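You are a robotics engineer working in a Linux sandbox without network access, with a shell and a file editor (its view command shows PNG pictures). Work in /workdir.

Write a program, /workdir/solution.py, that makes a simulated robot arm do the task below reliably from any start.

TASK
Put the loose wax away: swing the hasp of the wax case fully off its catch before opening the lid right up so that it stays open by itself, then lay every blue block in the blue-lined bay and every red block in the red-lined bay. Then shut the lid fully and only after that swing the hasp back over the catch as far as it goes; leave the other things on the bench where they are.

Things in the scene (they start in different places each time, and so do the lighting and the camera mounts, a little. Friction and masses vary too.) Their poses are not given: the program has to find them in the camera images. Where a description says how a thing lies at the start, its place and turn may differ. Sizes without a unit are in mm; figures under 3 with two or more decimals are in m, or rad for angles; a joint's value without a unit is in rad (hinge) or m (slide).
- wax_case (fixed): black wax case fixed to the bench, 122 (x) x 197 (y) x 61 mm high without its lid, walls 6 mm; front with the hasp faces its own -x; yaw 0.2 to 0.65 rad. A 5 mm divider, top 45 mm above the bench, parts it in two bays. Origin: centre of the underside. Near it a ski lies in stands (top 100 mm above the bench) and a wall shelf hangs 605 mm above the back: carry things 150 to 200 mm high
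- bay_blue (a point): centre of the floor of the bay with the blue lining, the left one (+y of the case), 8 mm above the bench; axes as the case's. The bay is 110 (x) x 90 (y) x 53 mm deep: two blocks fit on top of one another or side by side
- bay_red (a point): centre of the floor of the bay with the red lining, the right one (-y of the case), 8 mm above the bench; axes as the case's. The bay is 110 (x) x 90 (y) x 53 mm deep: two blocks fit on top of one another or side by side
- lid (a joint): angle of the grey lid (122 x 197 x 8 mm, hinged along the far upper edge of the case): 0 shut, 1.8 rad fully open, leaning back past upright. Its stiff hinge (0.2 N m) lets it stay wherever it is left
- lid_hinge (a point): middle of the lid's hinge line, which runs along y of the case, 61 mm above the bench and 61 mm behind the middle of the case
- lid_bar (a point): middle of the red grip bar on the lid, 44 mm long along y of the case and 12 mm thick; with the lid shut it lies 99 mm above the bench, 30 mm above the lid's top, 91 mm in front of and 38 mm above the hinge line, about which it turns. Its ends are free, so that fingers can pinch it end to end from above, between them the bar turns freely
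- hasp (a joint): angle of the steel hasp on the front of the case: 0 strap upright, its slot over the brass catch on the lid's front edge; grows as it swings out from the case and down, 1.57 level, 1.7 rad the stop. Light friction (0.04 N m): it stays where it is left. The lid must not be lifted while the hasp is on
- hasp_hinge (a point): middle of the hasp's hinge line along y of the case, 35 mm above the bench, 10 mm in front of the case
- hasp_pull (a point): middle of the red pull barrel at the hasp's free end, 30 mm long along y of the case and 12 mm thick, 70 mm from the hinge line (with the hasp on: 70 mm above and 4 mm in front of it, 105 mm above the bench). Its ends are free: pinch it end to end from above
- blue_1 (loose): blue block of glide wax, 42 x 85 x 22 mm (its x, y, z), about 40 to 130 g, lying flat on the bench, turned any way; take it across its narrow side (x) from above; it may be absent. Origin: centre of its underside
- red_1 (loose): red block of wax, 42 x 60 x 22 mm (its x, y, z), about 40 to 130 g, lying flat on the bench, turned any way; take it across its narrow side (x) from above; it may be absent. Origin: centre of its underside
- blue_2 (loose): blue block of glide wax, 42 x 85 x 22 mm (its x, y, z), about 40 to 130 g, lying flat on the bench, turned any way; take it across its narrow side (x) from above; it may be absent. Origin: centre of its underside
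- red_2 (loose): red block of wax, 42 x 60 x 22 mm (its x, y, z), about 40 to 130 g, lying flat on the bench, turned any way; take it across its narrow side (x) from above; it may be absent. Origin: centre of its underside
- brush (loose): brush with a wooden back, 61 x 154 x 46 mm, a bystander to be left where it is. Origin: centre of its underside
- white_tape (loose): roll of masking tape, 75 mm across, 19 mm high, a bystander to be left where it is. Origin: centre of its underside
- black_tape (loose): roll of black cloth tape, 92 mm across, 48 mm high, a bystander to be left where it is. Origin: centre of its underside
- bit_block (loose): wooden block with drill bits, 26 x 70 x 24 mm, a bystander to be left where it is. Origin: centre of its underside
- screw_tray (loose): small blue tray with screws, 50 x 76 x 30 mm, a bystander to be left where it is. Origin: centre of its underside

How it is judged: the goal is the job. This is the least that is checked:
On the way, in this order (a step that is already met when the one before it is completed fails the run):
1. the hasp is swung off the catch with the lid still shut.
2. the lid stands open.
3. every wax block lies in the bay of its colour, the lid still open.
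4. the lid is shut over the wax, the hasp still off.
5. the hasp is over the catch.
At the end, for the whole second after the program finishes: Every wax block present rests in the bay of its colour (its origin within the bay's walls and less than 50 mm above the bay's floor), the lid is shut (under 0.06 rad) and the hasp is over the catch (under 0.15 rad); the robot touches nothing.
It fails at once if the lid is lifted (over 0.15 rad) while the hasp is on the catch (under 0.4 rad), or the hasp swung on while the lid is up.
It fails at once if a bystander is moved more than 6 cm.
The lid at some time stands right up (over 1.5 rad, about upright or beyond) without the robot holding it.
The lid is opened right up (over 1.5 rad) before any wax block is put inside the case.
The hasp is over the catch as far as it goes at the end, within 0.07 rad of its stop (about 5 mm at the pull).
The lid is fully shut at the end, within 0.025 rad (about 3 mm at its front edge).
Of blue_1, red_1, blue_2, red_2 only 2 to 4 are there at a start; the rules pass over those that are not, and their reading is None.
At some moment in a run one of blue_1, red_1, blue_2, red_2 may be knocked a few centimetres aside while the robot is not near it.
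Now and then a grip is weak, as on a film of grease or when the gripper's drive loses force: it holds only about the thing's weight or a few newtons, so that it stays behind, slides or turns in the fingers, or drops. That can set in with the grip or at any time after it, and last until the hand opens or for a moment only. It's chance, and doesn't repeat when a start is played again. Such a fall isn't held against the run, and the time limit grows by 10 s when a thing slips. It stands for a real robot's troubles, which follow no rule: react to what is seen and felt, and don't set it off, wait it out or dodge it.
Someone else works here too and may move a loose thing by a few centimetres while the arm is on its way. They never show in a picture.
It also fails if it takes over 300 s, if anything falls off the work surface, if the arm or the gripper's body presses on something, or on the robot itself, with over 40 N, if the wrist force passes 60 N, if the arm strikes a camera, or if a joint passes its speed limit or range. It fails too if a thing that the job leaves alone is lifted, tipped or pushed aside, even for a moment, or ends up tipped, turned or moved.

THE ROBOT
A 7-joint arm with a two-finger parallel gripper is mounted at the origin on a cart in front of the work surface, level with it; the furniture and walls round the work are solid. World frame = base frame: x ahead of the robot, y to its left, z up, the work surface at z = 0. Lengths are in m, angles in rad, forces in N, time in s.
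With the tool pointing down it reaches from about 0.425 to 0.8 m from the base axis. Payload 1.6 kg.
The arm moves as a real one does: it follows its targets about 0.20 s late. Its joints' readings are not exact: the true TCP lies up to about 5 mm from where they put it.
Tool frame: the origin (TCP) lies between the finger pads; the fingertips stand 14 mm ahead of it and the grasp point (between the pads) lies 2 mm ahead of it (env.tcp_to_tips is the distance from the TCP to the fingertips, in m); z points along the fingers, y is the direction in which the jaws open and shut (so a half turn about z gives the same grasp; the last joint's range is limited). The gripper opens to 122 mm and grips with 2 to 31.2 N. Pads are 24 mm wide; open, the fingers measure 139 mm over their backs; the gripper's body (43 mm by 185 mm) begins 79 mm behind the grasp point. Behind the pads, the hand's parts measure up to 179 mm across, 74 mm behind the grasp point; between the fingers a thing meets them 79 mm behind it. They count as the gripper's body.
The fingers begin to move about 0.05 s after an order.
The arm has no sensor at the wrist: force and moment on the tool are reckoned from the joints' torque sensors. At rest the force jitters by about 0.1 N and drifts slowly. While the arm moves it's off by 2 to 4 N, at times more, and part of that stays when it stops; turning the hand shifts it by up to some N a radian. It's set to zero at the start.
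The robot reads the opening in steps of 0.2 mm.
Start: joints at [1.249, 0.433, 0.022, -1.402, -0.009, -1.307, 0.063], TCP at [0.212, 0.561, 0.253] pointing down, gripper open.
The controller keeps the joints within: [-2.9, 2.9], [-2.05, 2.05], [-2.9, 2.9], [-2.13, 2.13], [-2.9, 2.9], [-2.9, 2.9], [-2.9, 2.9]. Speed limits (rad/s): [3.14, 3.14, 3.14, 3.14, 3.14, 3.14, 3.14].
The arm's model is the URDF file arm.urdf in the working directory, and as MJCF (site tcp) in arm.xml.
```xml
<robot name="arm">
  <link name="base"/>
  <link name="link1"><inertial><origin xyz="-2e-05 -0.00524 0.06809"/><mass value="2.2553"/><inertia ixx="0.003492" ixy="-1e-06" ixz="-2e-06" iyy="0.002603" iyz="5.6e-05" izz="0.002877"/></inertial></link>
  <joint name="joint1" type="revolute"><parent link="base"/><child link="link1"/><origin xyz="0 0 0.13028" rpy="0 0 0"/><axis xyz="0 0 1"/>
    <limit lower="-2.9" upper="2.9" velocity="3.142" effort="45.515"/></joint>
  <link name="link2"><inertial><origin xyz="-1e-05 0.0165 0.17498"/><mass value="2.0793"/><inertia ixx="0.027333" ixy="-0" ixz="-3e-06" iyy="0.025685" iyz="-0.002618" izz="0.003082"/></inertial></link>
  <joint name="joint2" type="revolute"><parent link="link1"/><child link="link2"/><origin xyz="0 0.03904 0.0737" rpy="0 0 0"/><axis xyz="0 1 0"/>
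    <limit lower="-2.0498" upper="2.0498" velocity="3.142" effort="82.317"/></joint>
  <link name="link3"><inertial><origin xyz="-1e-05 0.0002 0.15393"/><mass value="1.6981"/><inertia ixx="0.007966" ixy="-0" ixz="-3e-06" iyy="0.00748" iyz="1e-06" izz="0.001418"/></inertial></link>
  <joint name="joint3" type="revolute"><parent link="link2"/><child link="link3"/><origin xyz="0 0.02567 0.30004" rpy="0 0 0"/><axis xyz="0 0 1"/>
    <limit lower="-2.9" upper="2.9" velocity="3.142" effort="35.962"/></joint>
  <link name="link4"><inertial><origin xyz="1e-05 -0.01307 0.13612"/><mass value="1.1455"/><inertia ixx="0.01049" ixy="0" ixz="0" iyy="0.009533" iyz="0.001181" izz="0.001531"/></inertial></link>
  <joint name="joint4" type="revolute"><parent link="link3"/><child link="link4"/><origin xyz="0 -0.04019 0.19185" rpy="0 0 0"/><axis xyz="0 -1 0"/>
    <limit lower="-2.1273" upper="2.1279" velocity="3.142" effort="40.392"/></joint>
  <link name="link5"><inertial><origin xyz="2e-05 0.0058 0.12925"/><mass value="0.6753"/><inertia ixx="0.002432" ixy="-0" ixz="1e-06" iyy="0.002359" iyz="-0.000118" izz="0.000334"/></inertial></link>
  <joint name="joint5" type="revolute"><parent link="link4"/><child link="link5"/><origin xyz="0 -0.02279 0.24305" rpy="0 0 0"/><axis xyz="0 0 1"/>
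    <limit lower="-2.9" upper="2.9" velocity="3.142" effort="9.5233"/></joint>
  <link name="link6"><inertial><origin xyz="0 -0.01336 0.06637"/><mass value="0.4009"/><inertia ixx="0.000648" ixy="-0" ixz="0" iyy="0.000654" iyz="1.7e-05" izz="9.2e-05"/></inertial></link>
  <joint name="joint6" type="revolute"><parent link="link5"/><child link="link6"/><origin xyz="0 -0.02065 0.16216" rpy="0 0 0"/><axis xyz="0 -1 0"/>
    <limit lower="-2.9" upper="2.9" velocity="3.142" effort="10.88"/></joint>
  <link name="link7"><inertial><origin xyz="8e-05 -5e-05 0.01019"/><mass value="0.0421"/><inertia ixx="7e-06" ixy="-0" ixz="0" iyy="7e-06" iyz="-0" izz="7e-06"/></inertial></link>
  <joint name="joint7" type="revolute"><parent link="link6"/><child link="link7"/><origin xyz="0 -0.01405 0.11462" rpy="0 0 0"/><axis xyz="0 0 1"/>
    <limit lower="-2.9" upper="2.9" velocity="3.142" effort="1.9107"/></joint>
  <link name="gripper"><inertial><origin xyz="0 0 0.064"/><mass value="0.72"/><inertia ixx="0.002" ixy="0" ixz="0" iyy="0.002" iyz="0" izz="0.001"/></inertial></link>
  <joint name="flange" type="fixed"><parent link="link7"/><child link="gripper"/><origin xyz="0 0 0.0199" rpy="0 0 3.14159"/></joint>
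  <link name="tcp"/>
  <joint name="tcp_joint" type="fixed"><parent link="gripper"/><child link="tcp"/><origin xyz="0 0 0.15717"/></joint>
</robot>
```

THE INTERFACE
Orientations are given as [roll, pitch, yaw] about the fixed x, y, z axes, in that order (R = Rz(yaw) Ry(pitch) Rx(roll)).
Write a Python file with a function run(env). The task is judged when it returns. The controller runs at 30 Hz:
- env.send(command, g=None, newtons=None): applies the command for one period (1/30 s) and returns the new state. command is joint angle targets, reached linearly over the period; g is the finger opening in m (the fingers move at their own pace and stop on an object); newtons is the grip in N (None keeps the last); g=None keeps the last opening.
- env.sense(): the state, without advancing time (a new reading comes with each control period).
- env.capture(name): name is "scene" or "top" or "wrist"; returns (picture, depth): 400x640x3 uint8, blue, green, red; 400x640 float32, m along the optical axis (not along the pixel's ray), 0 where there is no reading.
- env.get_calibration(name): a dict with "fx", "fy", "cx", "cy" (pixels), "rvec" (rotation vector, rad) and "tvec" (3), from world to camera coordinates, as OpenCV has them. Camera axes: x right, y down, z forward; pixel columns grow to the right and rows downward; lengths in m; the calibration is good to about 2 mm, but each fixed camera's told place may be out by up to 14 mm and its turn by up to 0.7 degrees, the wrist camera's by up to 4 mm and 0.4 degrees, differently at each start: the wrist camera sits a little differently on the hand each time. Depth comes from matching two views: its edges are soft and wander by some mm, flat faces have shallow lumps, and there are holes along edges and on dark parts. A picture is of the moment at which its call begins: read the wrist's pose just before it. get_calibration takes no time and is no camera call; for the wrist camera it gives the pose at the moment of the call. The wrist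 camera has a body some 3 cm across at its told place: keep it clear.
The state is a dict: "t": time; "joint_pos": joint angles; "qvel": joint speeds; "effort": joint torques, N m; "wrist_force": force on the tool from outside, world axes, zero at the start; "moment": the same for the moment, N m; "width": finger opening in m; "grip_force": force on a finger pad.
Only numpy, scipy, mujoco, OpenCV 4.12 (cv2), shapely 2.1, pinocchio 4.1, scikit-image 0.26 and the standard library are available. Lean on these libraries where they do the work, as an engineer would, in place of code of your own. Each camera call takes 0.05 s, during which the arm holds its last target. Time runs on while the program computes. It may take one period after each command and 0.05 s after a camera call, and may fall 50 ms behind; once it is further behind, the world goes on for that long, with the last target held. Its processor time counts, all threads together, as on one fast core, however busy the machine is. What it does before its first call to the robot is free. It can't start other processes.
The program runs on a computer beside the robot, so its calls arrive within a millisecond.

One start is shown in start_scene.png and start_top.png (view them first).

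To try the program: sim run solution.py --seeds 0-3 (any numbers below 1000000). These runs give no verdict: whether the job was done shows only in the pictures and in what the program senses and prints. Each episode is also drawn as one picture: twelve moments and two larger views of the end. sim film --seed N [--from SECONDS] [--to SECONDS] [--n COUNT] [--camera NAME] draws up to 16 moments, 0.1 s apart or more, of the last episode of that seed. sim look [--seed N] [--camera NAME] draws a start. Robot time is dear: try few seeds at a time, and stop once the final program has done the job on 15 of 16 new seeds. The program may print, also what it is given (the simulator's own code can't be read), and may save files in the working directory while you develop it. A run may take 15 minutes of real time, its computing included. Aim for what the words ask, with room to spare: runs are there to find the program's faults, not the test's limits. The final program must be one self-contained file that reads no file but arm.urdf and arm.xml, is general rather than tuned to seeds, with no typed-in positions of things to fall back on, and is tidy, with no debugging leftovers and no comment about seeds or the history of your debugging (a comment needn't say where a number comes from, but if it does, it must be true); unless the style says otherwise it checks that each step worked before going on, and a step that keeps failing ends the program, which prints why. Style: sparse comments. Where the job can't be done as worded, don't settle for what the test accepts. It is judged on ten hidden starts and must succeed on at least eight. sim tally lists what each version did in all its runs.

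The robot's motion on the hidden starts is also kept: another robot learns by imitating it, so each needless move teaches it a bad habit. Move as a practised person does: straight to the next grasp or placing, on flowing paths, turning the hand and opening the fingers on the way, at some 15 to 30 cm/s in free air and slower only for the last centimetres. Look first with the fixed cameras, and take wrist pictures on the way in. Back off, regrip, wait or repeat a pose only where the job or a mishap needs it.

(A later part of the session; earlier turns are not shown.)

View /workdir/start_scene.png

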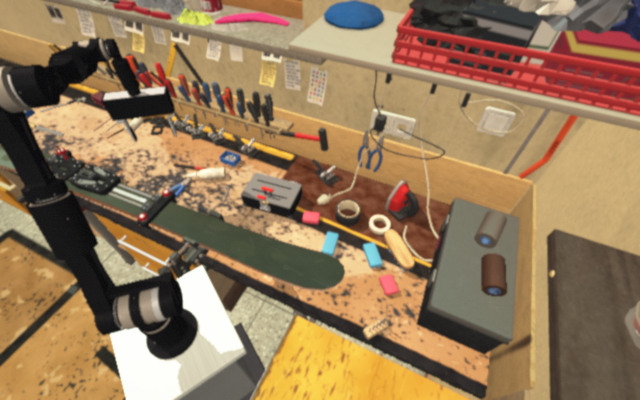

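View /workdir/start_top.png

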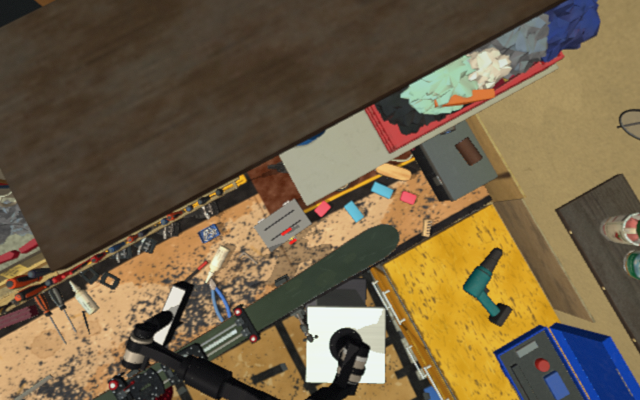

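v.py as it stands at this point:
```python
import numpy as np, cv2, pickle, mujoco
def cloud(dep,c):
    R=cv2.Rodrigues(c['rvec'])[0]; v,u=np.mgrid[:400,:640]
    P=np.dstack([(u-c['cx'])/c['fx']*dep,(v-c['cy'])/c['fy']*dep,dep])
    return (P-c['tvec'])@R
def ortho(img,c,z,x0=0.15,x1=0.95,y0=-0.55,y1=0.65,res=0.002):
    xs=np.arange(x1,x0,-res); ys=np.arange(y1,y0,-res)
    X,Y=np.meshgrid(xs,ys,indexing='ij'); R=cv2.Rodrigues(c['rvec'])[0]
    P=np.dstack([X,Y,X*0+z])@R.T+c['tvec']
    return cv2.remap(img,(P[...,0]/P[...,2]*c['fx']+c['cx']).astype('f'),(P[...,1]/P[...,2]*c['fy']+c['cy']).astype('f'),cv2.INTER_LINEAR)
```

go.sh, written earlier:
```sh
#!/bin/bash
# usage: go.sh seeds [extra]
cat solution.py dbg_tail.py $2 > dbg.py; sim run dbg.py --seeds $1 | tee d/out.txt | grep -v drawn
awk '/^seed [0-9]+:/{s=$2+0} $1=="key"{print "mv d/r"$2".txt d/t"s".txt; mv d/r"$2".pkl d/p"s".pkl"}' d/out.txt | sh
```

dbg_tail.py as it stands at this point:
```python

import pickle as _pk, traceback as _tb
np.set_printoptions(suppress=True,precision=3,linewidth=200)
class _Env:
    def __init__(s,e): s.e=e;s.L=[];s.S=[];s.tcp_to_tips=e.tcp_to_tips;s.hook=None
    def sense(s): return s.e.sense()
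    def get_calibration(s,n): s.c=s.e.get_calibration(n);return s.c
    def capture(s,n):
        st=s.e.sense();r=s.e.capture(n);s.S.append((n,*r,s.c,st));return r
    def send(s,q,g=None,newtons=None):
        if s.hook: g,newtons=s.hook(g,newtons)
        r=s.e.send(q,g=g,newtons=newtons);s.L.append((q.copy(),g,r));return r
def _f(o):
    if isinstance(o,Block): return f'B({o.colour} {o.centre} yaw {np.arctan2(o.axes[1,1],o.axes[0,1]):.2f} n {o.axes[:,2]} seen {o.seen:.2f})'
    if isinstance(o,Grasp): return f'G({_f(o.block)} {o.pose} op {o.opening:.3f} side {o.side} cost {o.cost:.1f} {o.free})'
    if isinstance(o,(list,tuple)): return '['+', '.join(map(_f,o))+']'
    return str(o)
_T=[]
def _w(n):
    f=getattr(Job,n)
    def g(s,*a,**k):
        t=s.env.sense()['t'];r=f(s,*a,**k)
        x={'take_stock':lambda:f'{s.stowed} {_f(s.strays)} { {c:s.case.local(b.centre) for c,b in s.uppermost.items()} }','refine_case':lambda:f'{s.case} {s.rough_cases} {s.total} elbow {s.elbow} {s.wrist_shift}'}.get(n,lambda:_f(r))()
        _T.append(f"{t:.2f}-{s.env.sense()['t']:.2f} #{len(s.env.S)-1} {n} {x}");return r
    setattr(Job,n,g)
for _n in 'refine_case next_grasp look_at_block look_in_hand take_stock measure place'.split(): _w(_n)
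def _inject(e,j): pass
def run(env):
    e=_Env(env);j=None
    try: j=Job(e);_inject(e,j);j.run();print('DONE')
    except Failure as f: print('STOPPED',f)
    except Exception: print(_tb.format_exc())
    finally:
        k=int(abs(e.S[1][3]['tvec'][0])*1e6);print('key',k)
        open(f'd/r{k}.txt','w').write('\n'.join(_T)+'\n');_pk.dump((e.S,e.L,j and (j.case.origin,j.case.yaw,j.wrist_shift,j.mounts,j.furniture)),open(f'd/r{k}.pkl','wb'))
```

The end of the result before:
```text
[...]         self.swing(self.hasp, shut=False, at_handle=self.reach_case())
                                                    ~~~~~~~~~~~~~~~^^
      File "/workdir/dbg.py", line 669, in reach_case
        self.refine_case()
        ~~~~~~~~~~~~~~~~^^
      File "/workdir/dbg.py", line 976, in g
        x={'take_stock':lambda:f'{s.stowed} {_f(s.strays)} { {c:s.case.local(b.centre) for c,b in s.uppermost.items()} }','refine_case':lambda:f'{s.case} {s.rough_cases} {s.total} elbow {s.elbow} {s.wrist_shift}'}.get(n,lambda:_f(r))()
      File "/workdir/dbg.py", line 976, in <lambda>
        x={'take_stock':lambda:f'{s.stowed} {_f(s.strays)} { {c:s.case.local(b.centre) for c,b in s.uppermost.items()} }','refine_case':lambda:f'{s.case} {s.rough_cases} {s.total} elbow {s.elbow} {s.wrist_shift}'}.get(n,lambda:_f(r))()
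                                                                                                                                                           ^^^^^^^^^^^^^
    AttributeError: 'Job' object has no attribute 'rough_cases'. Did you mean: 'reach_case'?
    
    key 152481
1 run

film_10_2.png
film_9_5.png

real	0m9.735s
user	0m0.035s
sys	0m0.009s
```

```bash
cd /workdir; wc -l solution.py p1.py; grep -n "^class\|^def" solution.py; sed -i 's/ {s.rough_cases}//' dbg_tail.py; time ./go.sh 2; cat d/t2.txt; ls pics
```

```text
  953 solution.py
  189 p1.py
 1142 total
43:class Failure(Exception):
47:def rot_z(angle):
52:def wrap(angle, period=2 * np.pi):
56:def hand_rotation(pose):
60:def at_height(pose, z):
64:def rounded(points, radii):
75:class Arm:
215:class Hinge:
233:class Case:
254:class Block:
281:def kernel(size):
285:def thinned(points, cell):
290:def upper_plane(points, tolerance):
308:def plane_frame(normal):
312:class View:
442:def hand_clearance(pose, opening, points):
453:class Grasp:
466:class Job:
948:def run(env):
seed 2: ran (56.53 s, 0.08 s of it while the program computed)
  peaks (forces smoothed over 0.04 s; joint_speed as a share of its limit): {'wrist_N': 12.68, 'joint_speed': 0.51}; upsets: ['blue_1 was moved 19 mm at 12.2 s']
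  printed:
    hasp at 1.550 rad
    lid at 1.745 rad
    the blue block has shifted in the fingers
    in the case: 2 blue, 2 red
    lid at 0.021 rad
    lid at -0.003 rad
    hasp at -0.030 rad
    DONE
    key 152481
1 run
2.32-2.40 #3 refine_case Case(origin=array([ 0.466,  0.284, -0.001]), yaw=np.float64(0.23560000000000006)) {'blue': 2, 'red': 2} elbow 0.2 [ 0.004 -0.     0.004]
5.33-5.42 #4 measure 1.5499999999999992
9.48-9.57 #5 measure 1.7452587002690079
9.73-9.87 #7 next_grasp G(B(red [0.552 0.069 0.011] yaw -2.24 n [0. 0. 1.] seen 0.63) [0.552 0.069 0.018 0.905 0.    0.    0.2  ] op 0.072 side 0 cost 0.7 True)
12.20-12.35 #8 look_at_block G(B(red [0.555 0.073 0.01 ] yaw -2.27 n [0. 0. 1.] seen 0.68) [0.555 0.073 0.017 0.867 0.    0.    0.2  ] op 0.072 side 0 cost 0.8 True)
15.68-15.77 #9 look_in_hand B(red [ 0.001 -0.001  0.008] yaw 0.05 n [ 0.001 -0.001 -1.   ] seen 1.00)
13.55-17.23 #9 place True
17.23-17.48 #12 take_stock {'blue': 0, 'red': 1} [B(blue [ 0.555 -0.225  0.011] yaw 1.71 n [0. 0. 1.] seen 0.68), B(blue [ 0.641 -0.032  0.011] yaw -2.49 n [0. 0. 1.] seen 0.63), B(red [ 0.525 -0.099  0.011] yaw -2.51 n [0. 0. 1.] seen 0.56)] {'red': array([-0.002, -0.047,  0.019])}
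17.48-17.58 #12 next_grasp G(B(blue [ 0.641 -0.032  0.011] yaw -2.49 n [0. 0. 1.] seen 0.63) [ 0.641 -0.032  0.018  0.647  0.     0.     0.2  ] op 0.072 side 0 cost 0.8 True)
20.35-20.47 #13 look_at_block G(B(blue [ 0.649 -0.031  0.011] yaw -2.51 n [0. 0. 1.] seen 0.78) [ 0.649 -0.031  0.018  0.628  0.     0.     0.2  ] op 0.050 side 0 cost 1.8 True)
24.47-24.55 #14 look_in_hand B(blue [ 0.    -0.002  0.014] yaw 0.02 n [-0.001  0.001 -1.   ] seen 1.00)
21.60-25.85 #14 place True
25.85-26.07 #17 take_stock {'blue': 1, 'red': 1} [B(blue [ 0.557 -0.227  0.011] yaw 1.71 n [0. 0. 1.] seen 0.70), B(red [ 0.525 -0.099  0.011] yaw -2.51 n [0. 0. 1.] seen 0.57)] {'red': array([-0.002, -0.047,  0.019]), 'blue': array([0.001, 0.048, 0.019])}
26.07-26.13 #17 next_grasp G(B(red [ 0.525 -0.099  0.011] yaw -2.51 n [0. 0. 1.] seen 0.57) [ 0.525 -0.099  0.019  0.628  0.17   0.     0.2  ] op 0.072 side 0 cost 1.5 True)
29.17-29.28 #18 look_at_block G(B(red [ 0.529 -0.097  0.01 ] yaw -2.51 n [0. 0. 1.] seen 0.69) [ 0.529 -0.097  0.018  0.628  0.17   0.     0.2  ] op 0.072 side 0 cost 2.1 True)
32.95-33.03 #19 look_in_hand B(red [ 0.002 -0.002  0.008] yaw 0.02 n [-0.164 -0.007 -0.986] seen 1.00)
30.55-34.57 #19 place True
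34.57-34.78 #22 take_stock {'blue': 1, 'red': np.int64(2)} [B(blue [ 0.556 -0.224  0.011] yaw 1.73 n [0. 0. 1.] seen 0.71)] {'red': array([-0.003, -0.046,  0.04 ]), 'blue': array([0.001, 0.048, 0.019])}
34.78-34.82 #22 next_grasp G(B(blue [ 0.556 -0.224  0.011] yaw 1.73 n [0. 0. 1.] seen 0.71) [ 0.556 -0.224  0.018  1.728  0.     0.     0.2  ] op 0.072 side 0 cost 0.5 True)
37.52-37.63 #23 look_at_block G(B(blue [ 0.556 -0.224  0.01 ] yaw 1.71 n [0. 0. 1.] seen 0.76) [ 0.556 -0.224  0.017  1.709  0.     0.     0.2  ] op 0.072 side 0 cost 0.5 True)
41.73-41.82 #24 look_in_hand B(blue [-0.001 -0.002  0.007] yaw -0.00 n [-0.001 -0.    -1.   ] seen 1.00)
38.90-43.15 #24 place True
43.15-43.33 #27 take_stock {'blue': np.int64(2), 'red': np.int64(2)} [] {'red': array([-0.003, -0.046,  0.04 ]), 'blue': array([0.   , 0.049, 0.041])}
47.77-47.85 #28 measure 0.020506757507414965
50.18-50.27 #29 measure -0.0032960588461342713
54.07-54.15 #30 measure -0.03000000000000004
film_10_2.png
film_11_2.png
film_9_5.png

real	0m51.966s
user	0m0.045s
sys	0m0.005s
```

```bash
cd /workdir; cat > lg.py <<'E'
import sys;from v import *
np.set_printoptions(suppress=True,precision=1,linewidth=200,floatmode='fixed')
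m=mujoco.MjModel.from_xml_path('arm.xml');d=mujoco.MjData(m)
def fk(q):
    d.qpos[:]=q;mujoco.mj_kinematics(m,d);return d.site_xpos[0].copy()
S,L,J=pickle.load(open(f'd/p{sys.argv[1]}.pkl','rb'));o,y=J[:2];R=cv2.Rodrigues(np.array([0,0,y]))[0]
for q,g,s in L[::int(sys.argv[4]) if len(sys.argv)>4 else 3]:
    if float(sys.argv[2])<s['t']<float(sys.argv[3]):print('%.2f'%s['t'],(fk(q)-o)@R*1e3,(fk(s['joint_pos'])-o)@R*1e3,'F',s['wrist_force']@R,'w %.1f gf %.1f'%(s['width']*1e3,s['grip_force']))
E
cat > sh.py <<'E'
import sys;from v import *
S,L,J=pickle.load(open(f'd/p{sys.argv[1]}.pkl','rb'));I=[cv2.putText(S[int(i)][1].copy(),i,(5,20),0,.7,(0,255,0),2) for i in sys.argv[2:]]
if len(I)%2:I.append(I[0]*0)
cv2.imwrite('d/a.png',np.vstack([np.hstack(I[i:i+2]) for i in range(0,len(I),2)]))
E
python lg.py 2 2.3 9.7 4; echo; python lg.py 2 20.3 21.8 2; echo; python lg.py 2 45.2 54.2 4; python sh.py 2 4 5 13 14 25 28 29 30
```

View /workdir/d/a.png

View /workdir/pics/film_11_2.png

```text
2.32 [-61.0   4.1 167.4] [-64.1  20.1 219.5] F [-1.1  2.3  2.1] w 68.1 gf 0.0
2.50 [-64.9   2.8 136.0] [-58.5   3.5 183.4] F [-1.3  1.3  0.6] w 68.1 gf 0.0
2.63 [-74.7   0.1 117.2] [-58.8   4.3 156.8] F [1.1 0.3 0.6] w 68.1 gf 0.0
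2.77 [-75.0  -0.0 107.4] [-67.9   2.0 135.0] F [-1.0  1.8  0.7] w 68.1 gf 0.0
2.90 [-75.0  -0.0 106.0] [-70.5   0.7 120.7] F [-0.6  2.5 -0.2] w 68.1 gf 0.0
3.03 [-75.0  -0.0 106.0] [-72.6  -0.2 112.2] F [-0.7  0.6  0.4] w 68.1 gf 0.0
3.17 [-75.0  -0.0 106.0] [-73.7  -0.5 108.6] F [-0.2  1.5  1.1] w 68.1 gf 0.0
3.30 [-75.0  -0.0 106.0] [-74.2  -0.7 107.0] F [-0.0  0.8  1.7] w 67.2 gf 0.0
3.43 [-75.0  -0.0 106.0] [-74.6  -0.3 106.3] F [0.8 0.6 1.4] w 46.7 gf 0.0
3.57 [-75.0  -0.0 106.0] [-74.8   0.2 106.2] F [0.8 0.1 1.5] w 29.9 gf 14.0
3.70 [-77.3  -0.0 105.8] [-74.9   0.2 106.1] F [0.4 0.5 2.4] w 29.9 gf 14.0
3.83 [-90.8  -0.0 103.1] [-75.1   0.2 106.1] F [0.4 0.8 6.5] w 29.9 gf 14.0
3.97 [-108.3   -0.0   95.1] [-79.4   0.2 105.1] F [ 1.5  1.6 11.9] w 29.9 gf 14.0
4.10 [-123.0   -0.0   82.7] [-100.4    0.2   97.1] F [0.0 1.0 2.6] w 29.9 gf 14.0
4.23 [-133.8   -0.0   66.8] [-113.4    0.2   87.8] F [1.2 2.2 2.9] w 29.9 gf 14.0
4.37 [-139.7   -0.0   49.5] [-126.0    0.2   73.3] F [2.2 1.4 2.8] w 29.9 gf 14.0
4.50 [-141.0   -0.0   37.6] [-133.9    0.2   57.0] F [1.1 4.3 1.9] w 29.9 gf 14.0
4.63 [-141.1   -0.0   33.5] [-137.1    0.2   43.6] F [4.0 1.9 1.9] w 29.9 gf 14.0
4.77 [-141.1   -0.0   33.5] [-137.8    0.1   36.5] F [6.8 2.7 1.4] w 29.9 gf 14.0
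4.90 [-141.1   -0.0   33.5] [-137.8    0.2   34.3] F [7.1 2.5 2.6] w 29.9 gf 14.0
5.03 [-141.1   -0.0   33.5] [-137.9    0.1   33.8] F [6.9 3.0 2.4] w 29.9 gf 14.0
5.17 [-141.1   -0.0   33.5] [-148.4   -1.3   32.7] F [-1.7 -1.3  0.6] w 39.2 gf 0.0
5.30 [-141.1   -0.0   33.5] [-146.8    2.5   32.1] F [-2.1  1.8 -0.7] w 62.8 gf 0.0
5.48 [-141.1   -0.0   34.4] [-144.8    3.2   32.4] F [-1.0  3.0  0.3] w 67.9 gf 0.0
5.62 [-141.1   -0.0   43.2] [-144.3    0.8   32.7] F [-1.7  2.1  0.4] w 68.1 gf 0.0
5.75 [-141.1   -0.0   62.4] [-143.9   -0.5   37.2] F [-1.8  1.3 -1.6] w 68.1 gf 0.0
5.88 [-140.6   -0.0   95.2] [-142.3   -1.1   53.6] F [-1.0  1.7 -1.9] w 68.1 gf 0.0
6.02 [-126.2   -0.0  126.3] [-140.7   -1.4   80.7] F [-1.2  1.7 -2.5] w 68.1 gf 0.0
6.15 [-94.3  -0.0 135.5] [-130.5    0.6  110.3] F [-1.1  1.6 -0.7] w 68.1 gf 0.0
6.28 [-60.7   0.0 133.8] [-106.3    1.0  127.0] F [-1.9  0.9 -1.0] w 68.1 gf 0.0
6.42 [-37.8  -0.0 122.5] [-75.1   0.3 134.0] F [-1.7  3.1  0.1] w 68.1 gf 0.0
6.55 [-30.9   0.0 108.5] [-50.1   0.3 127.7] F [-1.6  1.4  0.5] w 68.1 gf 0.0
6.68 [-30.0   0.0 100.5] [-36.7  -0.9 116.1] F [-1.5  1.0 -0.3] w 68.1 gf 0.0
6.82 [-30.0   0.0 100.0] [-29.0  -1.9 107.6] F [-1.1  1.8  1.2] w 68.1 gf 0.0
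6.95 [-30.0   0.0 100.0] [-27.8  -2.2 103.2] F [-1.2  2.3  1.0] w 68.1 gf 0.0
7.08 [-30.0   0.0 100.0] [-28.5  -1.4 101.4] F [-1.6  1.2  1.0] w 68.1 gf 0.0
7.22 [-30.0   0.0 100.0] [-29.2  -0.9 100.6] F [-1.8  2.0  1.6] w 67.2 gf 0.0
7.35 [-30.0   0.0 100.0] [-29.7  -0.2 100.3] F [-1.8  2.3  1.0] w 46.7 gf 0.0
7.48 [-29.9  -0.0 100.2] [-29.7   0.3 100.2] F [-1.6  3.0  0.9] w 43.9 gf 14.0
7.62 [-26.3  -0.0 107.6] [-29.7   0.3 100.2] F [-1.1  1.8  0.6] w 43.9 gf 14.0
7.75 [-15.4  -0.0 124.1] [-29.1   0.3 101.8] F [ 2.9  2.7 -7.6] w 43.9 gf 14.0
7.88 [ -0.3  -0.0 139.1] [-24.0   0.3 112.3] F [-1.7  1.5 -7.8] w 43.9 gf 14.0
8.02 [ 17.7  -0.0 150.4] [-13.2   0.3 127.6] F [-1.0  0.7 -7.2] w 43.9 gf 14.0
8.15 [ 37.7  -0.0 157.6] [  1.0   0.3 141.2] F [-5.2  0.0 -4.6] w 43.9 gf 14.0
8.28 [ 58.8  -0.0 160.4] [ 17.6   0.4 151.5] F [-8.6 -0.6  2.3] w 43.9 gf 14.0
8.42 [ 79.9  -0.0 158.6] [ 40.2   0.4 159.1] F [-6.0 -1.8  5.0] w 43.9 gf 14.0
8.55 [ 99.6  -0.0 152.6] [ 64.0   0.5 161.3] F [-6.8 -0.0  5.8] w 43.9 gf 14.0
8.68 [112.2  -0.0 146.2] [ 85.9   0.6 158.3] F [-3.7  1.2  6.3] w 43.9 gf 14.0
8.82 [117.0  -0.0 143.1] [102.0   0.6 152.8] F [-2.2  0.4  6.2] w 43.9 gf 14.0
8.95 [117.0  -0.0 143.1] [110.6   0.6 148.6] F [-1.2  1.5  4.3] w 43.9 gf 14.0
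9.08 [117.0  -0.0 143.1] [113.1   0.7 147.1] F [-2.1  2.0  5.0] w 43.9 gf 14.0
9.22 [117.0  -0.0 143.1] [114.7   0.6 146.1] F [-2.5  0.9  5.1] w 43.9 gf 14.0
9.35 [117.0  -0.0 143.1] [115.0   1.0 144.5] F [-1.5  1.6  1.2] w 48.1 gf 0.0
9.48 [117.0  -0.0 143.1] [116.3   0.8 143.3] F [-2.5  1.3  1.3] w 65.8 gf 0.0

20.35 [  96.7 -348.5  116.5] [  89.1 -335.7  161.7] F [-0.8 -1.4  0.4] w 72.0 gf 0.0
20.47 [  96.8 -348.6   97.8] [  94.8 -350.1  140.2] F [ 0.7 -0.9  0.6] w 72.0 gf 0.0
20.53 [  97.3 -348.7   79.2] [  94.1 -356.2  129.3] F [ 0.2 -2.1  0.3] w 71.3 gf 0.0
20.60 [  99.4 -348.9   61.9] [  94.9 -356.4  115.2] F [-0.4 -0.8  1.5] w 62.8 gf 0.0
20.67 [ 102.4 -349.1   48.0] [  96.8 -354.5   98.9] F [-0.7 -1.3  1.6] w 53.5 gf 0.0
20.73 [ 104.1 -349.3   37.5] [  99.0 -353.3   82.6] F [-3.2 -1.5  0.2] w 50.8 gf 0.0
20.80 [ 104.4 -349.3   29.7] [ 101.0 -352.3   67.5] F [-0.9 -1.8  0.6] w 50.3 gf 0.0
20.87 [ 104.4 -349.3   23.8] [ 102.8 -351.7   54.8] F [-0.5 -1.8 -0.2] w 50.1 gf 0.0
20.93 [ 104.4 -349.3   19.9] [ 104.2 -351.5   44.3] F [-0.9  0.1  0.4] w 49.9 gf 0.0
21.00 [ 104.4 -349.3   18.5] [ 104.8 -351.4   35.4] F [-0.3 -0.3  1.2] w 49.9 gf 0.0
21.07 [ 104.4 -349.3   18.5] [ 104.6 -351.4   28.7] F [-0.7  0.6  0.2] w 49.9 gf 0.0
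21.13 [ 104.4 -349.3   18.5] [ 104.4 -351.4   24.4] F [-0.8 -0.5  0.8] w 49.9 gf 0.0
21.20 [ 104.4 -349.3   18.5] [ 104.4 -351.4   22.0] F [-2.1 -1.4  1.2] w 49.9 gf 0.0
21.27 [ 104.4 -349.3   18.5] [ 104.4 -351.2   20.7] F [-1.3 -0.9  1.0] w 49.9 gf 0.0
21.33 [ 104.4 -349.3   18.5] [ 104.5 -350.6   19.9] F [-1.0 -0.9  0.6] w 49.9 gf 0.0
21.40 [ 104.4 -349.3   18.5] [ 104.6 -350.1   19.5] F [-0.6 -1.4  0.1] w 49.9 gf 0.0
21.47 [ 104.4 -349.3   18.5] [ 104.6 -349.8   19.2] F [-0.7 -1.3  0.5] w 49.2 gf 0.0
21.53 [ 104.4 -349.3   18.5] [ 104.6 -349.6   19.0] F [-0.8 -1.3  1.0] w 41.9 gf 22.0
21.60 [ 104.4 -349.3   18.5] [ 104.6 -349.5   19.0] F [-0.9 -1.7  1.2] w 41.9 gf 22.0
21.67 [ 104.4 -349.3   19.5] [ 104.6 -349.5   19.0] F [-0.9 -1.6  1.6] w 41.9 gf 22.0
21.73 [ 104.4 -349.3   22.7] [ 104.6 -349.5   19.0] F [-0.8 -1.6  1.4] w 41.9 gf 22.0

45.30 [114.2  -0.0 145.0] [114.3   1.2 148.8] F [-1.6  1.5  1.4] w 68.1 gf 0.0
45.43 [114.2  -0.0 145.0] [114.6  -0.3 146.6] F [-1.0  1.9  0.5] w 68.1 gf 0.0
45.57 [114.2  -0.0 145.0] [114.6  -0.5 145.7] F [-0.5  1.5  0.6] w 63.8 gf 0.0
45.70 [114.2  -0.0 145.0] [114.4   0.7 145.3] F [-1.8  0.9  0.6] w 43.9 gf 14.0
45.83 [113.4  -0.0 145.5] [114.4   0.7 145.3] F [-1.3  1.3  0.0] w 43.9 gf 14.0
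45.97 [102.9  -0.0 151.1] [114.4   0.7 145.3] F [-0.2  1.3  2.7] w 43.9 gf 14.0
46.10 [ 83.3  -0.0 157.8] [111.6   0.6 146.9] F [7.6 5.1 2.2] w 43.9 gf 14.0
46.23 [ 62.2  -0.0 160.4] [ 96.2   0.6 153.7] F [6.1 3.2 4.1] w 43.9 gf 14.0
46.37 [ 41.0  -0.0 158.4] [ 76.4   0.5 158.3] F [4.8 4.3 5.4] w 43.9 gf 14.0
46.50 [ 20.8  -0.0 151.8] [ 54.7   0.4 158.7] F [3.8 2.4 6.5] w 43.8 gf 14.0
46.63 [  2.5  -0.0 141.1] [ 32.9   0.4 154.2] F [0.6 2.4 6.9] w 43.8 gf 14.0
46.77 [-13.2  -0.0 126.7] [ 12.1   0.3 144.6] F [-1.0  3.0  7.3] w 43.8 gf 14.0
46.90 [-24.5  -0.0 111.0] [ -5.7   0.3 130.6] F [-0.2  1.4  4.8] w 43.8 gf 14.0
47.03 [-29.9  -0.0 100.2] [-18.6   0.3 115.1] F [0.8 2.1 1.7] w 43.8 gf 14.0
47.17 [-31.1  -0.0  97.2] [-24.5   0.3 105.1] F [ 1.3  2.6 -0.5] w 43.8 gf 14.0
47.30 [-31.1  -0.0  97.2] [-26.6   0.3 100.8] F [4.6 3.2 1.0] w 43.8 gf 14.0
47.43 [-31.1  -0.0  97.2] [-27.2   0.3  99.5] F [5.1 2.6 1.2] w 43.8 gf 14.0
47.57 [-31.1  -0.0  97.2] [-27.4   0.3  99.2] F [4.8 2.5 1.2] w 43.8 gf 14.0
47.70 [-31.1  -0.0  97.2] [-35.5  -2.0  96.3] F [-0.4  1.5 -0.2] w 59.0 gf 0.0
47.88 [-31.1  -0.0  97.5] [-33.3  -1.5  97.0] F [-0.5  2.2  0.2] w 67.9 gf 0.0
48.02 [-31.1  -0.0 103.9] [-33.2  -0.8  96.9] F [0.4 1.5 0.2] w 68.1 gf 0.0
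48.15 [-31.1  -0.0 120.0] [-34.3  -1.4  98.5] F [ 0.2  1.8 -1.0] w 68.1 gf 0.0
48.28 [-29.6  -0.0 127.1] [-32.8  -1.0 110.8] F [-1.1  2.3 -2.5] w 68.1 gf 0.0
48.42 [-29.2  -0.0 110.7] [-29.3   1.0 121.7] F [0.1 0.5 0.0] w 68.1 gf 0.0
48.55 [-29.2  -0.0 102.5] [-27.5   2.0 119.9] F [-1.1 -0.1  2.2] w 68.1 gf 0.0
48.68 [-29.2  -0.0 101.9] [-28.0   1.7 110.5] F [0.0 2.0 0.5] w 68.1 gf 0.0
48.82 [-29.2  -0.0 101.9] [-29.1   1.1 105.3] F [-0.8  2.2  0.7] w 68.1 gf 0.0
48.95 [-29.2  -0.0 101.9] [-29.2   1.0 103.3] F [-0.7  2.9  1.1] w 68.1 gf 0.0
49.08 [-29.2  -0.0 101.9] [-29.3   1.0 102.4] F [-1.0  2.6  0.6] w 67.2 gf 0.0
49.22 [-29.2  -0.0 101.9] [-29.4   0.6 102.1] F [-0.7  2.6  0.5] w 46.7 gf 0.0
49.35 [-29.3  -0.0 101.6] [-29.4   0.3 102.0] F [-1.0  2.8  0.2] w 43.9 gf 14.0
49.48 [-30.9  -0.0  97.7] [-29.4   0.3 101.9] F [-1.4  2.8  0.9] w 43.9 gf 14.0
49.62 [-31.1  -0.0  97.2] [-30.3   0.3  99.8] F [-1.5  2.9  8.8] w 43.9 gf 14.0
49.75 [-31.1  -0.0  97.2] [-30.3   0.3  99.8] F [-2.6  2.3  9.6] w 43.9 gf 14.0
49.88 [-31.1  -0.0  97.2] [-30.3   0.3  99.8] F [-2.8  2.5 10.7] w 43.9 gf 14.0
50.02 [-31.1  -0.0  97.2] [-29.9   0.5  99.4] F [-0.9  2.6  2.3] w 44.6 gf 0.0
50.15 [-31.1  -0.0  97.2] [-31.4  -0.1  97.0] F [-0.3  2.2  0.9] w 63.4 gf 0.0
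50.33 [-31.1  -0.0  98.2] [-31.5  -0.0  96.5] F [-0.3  2.9  0.4] w 67.9 gf 0.0
50.47 [-31.1  -0.0 106.9] [-31.6  -0.1  96.5] F [-0.3  3.0  0.5] w 68.1 gf 0.0
50.60 [-34.3  -0.0 124.5] [-34.9  -1.8  98.0] F [ 0.1  1.5 -3.0] w 68.1 gf 0.0
50.73 [-59.7   0.0 134.8] [-35.6  -1.9 113.1] F [-0.5  0.9 -2.0] w 68.1 gf 0.0
50.87 [-92.0  -0.0 133.0] [-50.2  -3.4 126.7] F [-0.4  2.1 -0.1] w 68.1 gf 0.0
51.00 [-119.0   -0.0  113.5] [-73.8  -4.2 130.7] F [0.2 2.5 1.6] w 68.1 gf 0.0
51.13 [-131.6   -0.0   80.1] [-101.8   -4.3  119.0] F [0.5 1.7 0.3] w 68.1 gf 0.0
51.27 [-136.8   -0.0   54.5] [-119.7   -0.8   95.3] F [-1.0  2.4 -0.7] w 68.1 gf 0.0
51.40 [-139.8   -0.0   40.0] [-129.9    1.2   69.5] F [-0.9  0.5  0.5] w 68.1 gf 0.0
51.53 [-141.0   -0.0   33.6] [-134.3   -0.2   51.2] F [1.1 2.5 0.0] w 68.1 gf 0.0
51.67 [-141.1   -0.0   33.5] [-137.5   -0.5   40.4] F [-2.0  0.6  0.8] w 68.1 gf 0.0
51.80 [-141.1   -0.0   33.5] [-139.3   -0.2   36.0] F [-1.5  1.6  0.1] w 68.1 gf 0.0
51.93 [-141.1   -0.0   33.5] [-140.2   -0.0   34.5] F [-0.7  2.2  0.7] w 68.1 gf 0.0
52.07 [-141.1   -0.0   33.5] [-140.7    0.1   33.8] F [0.3 2.4 1.1] w 58.7 gf 0.0
52.20 [-141.1   -0.0   33.5] [-140.9    0.1   33.6] F [0.7 2.4 1.4] w 34.0 gf 0.0
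52.33 [-141.1   -0.0   33.7] [-140.9    0.2   33.5] F [1.0 2.4 1.8] w 29.9 gf 14.0
52.47 [-140.8   -0.0   41.2] [-140.9    0.2   33.5] F [0.9 2.5 1.8] w 29.9 gf 14.0
52.60 [-137.1   -0.0   58.7] [-141.0    0.1   35.6] F [ 1.4  4.1 -3.3] w 29.9 gf 14.0
52.73 [-128.4   -0.0   75.9] [-139.5    0.2   49.6] F [-1.6  0.7 -3.9] w 29.9 gf 14.0
52.87 [-115.3   -0.0   90.1] [-133.9    0.1   66.2] F [ 1.0  2.2 -4.3] w 29.9 gf 14.0
53.00 [-98.9  -0.0 100.1] [-123.7    0.2   81.7] F [ 0.4  0.6 -4.0] w 29.9 gf 14.0
53.13 [-83.2  -0.0 104.9] [-110.1    0.2   93.6] F [-2.0  1.9 -3.3] w 29.9 gf 14.0
53.27 [-73.7  -0.0 106.0] [-94.7   0.2 101.3] F [-3.7  2.9 -1.6] w 29.9 gf 14.0
53.40 [-72.0  -0.0 106.1] [-81.7   0.2 104.8] F [ -1.6   2.7 -11.7] w 29.9 gf 14.0
53.53 [-72.0  -0.0 106.1] [-76.9   0.1 105.6] F [ -2.4   3.3 -15.1] w 29.9 gf 14.0
53.67 [-72.0  -0.0 106.1] [-75.3   0.1 105.8] F [ -3.7   4.9 -13.4] w 29.9 gf 14.0
53.80 [-72.0  -0.0 106.1] [-74.9   0.1 105.8] F [ -5.1   4.8 -11.0] w 29.9 gf 14.0
53.93 [-72.0  -0.0 106.1] [-62.5   0.1 110.8] F [-1.5  1.0  1.0] w 45.0 gf 0.0
54.07 [-72.0  -0.0 106.1] [-63.2  -4.6 110.6] F [-1.7  2.2 -0.1] w 65.3 gf 0.0
```

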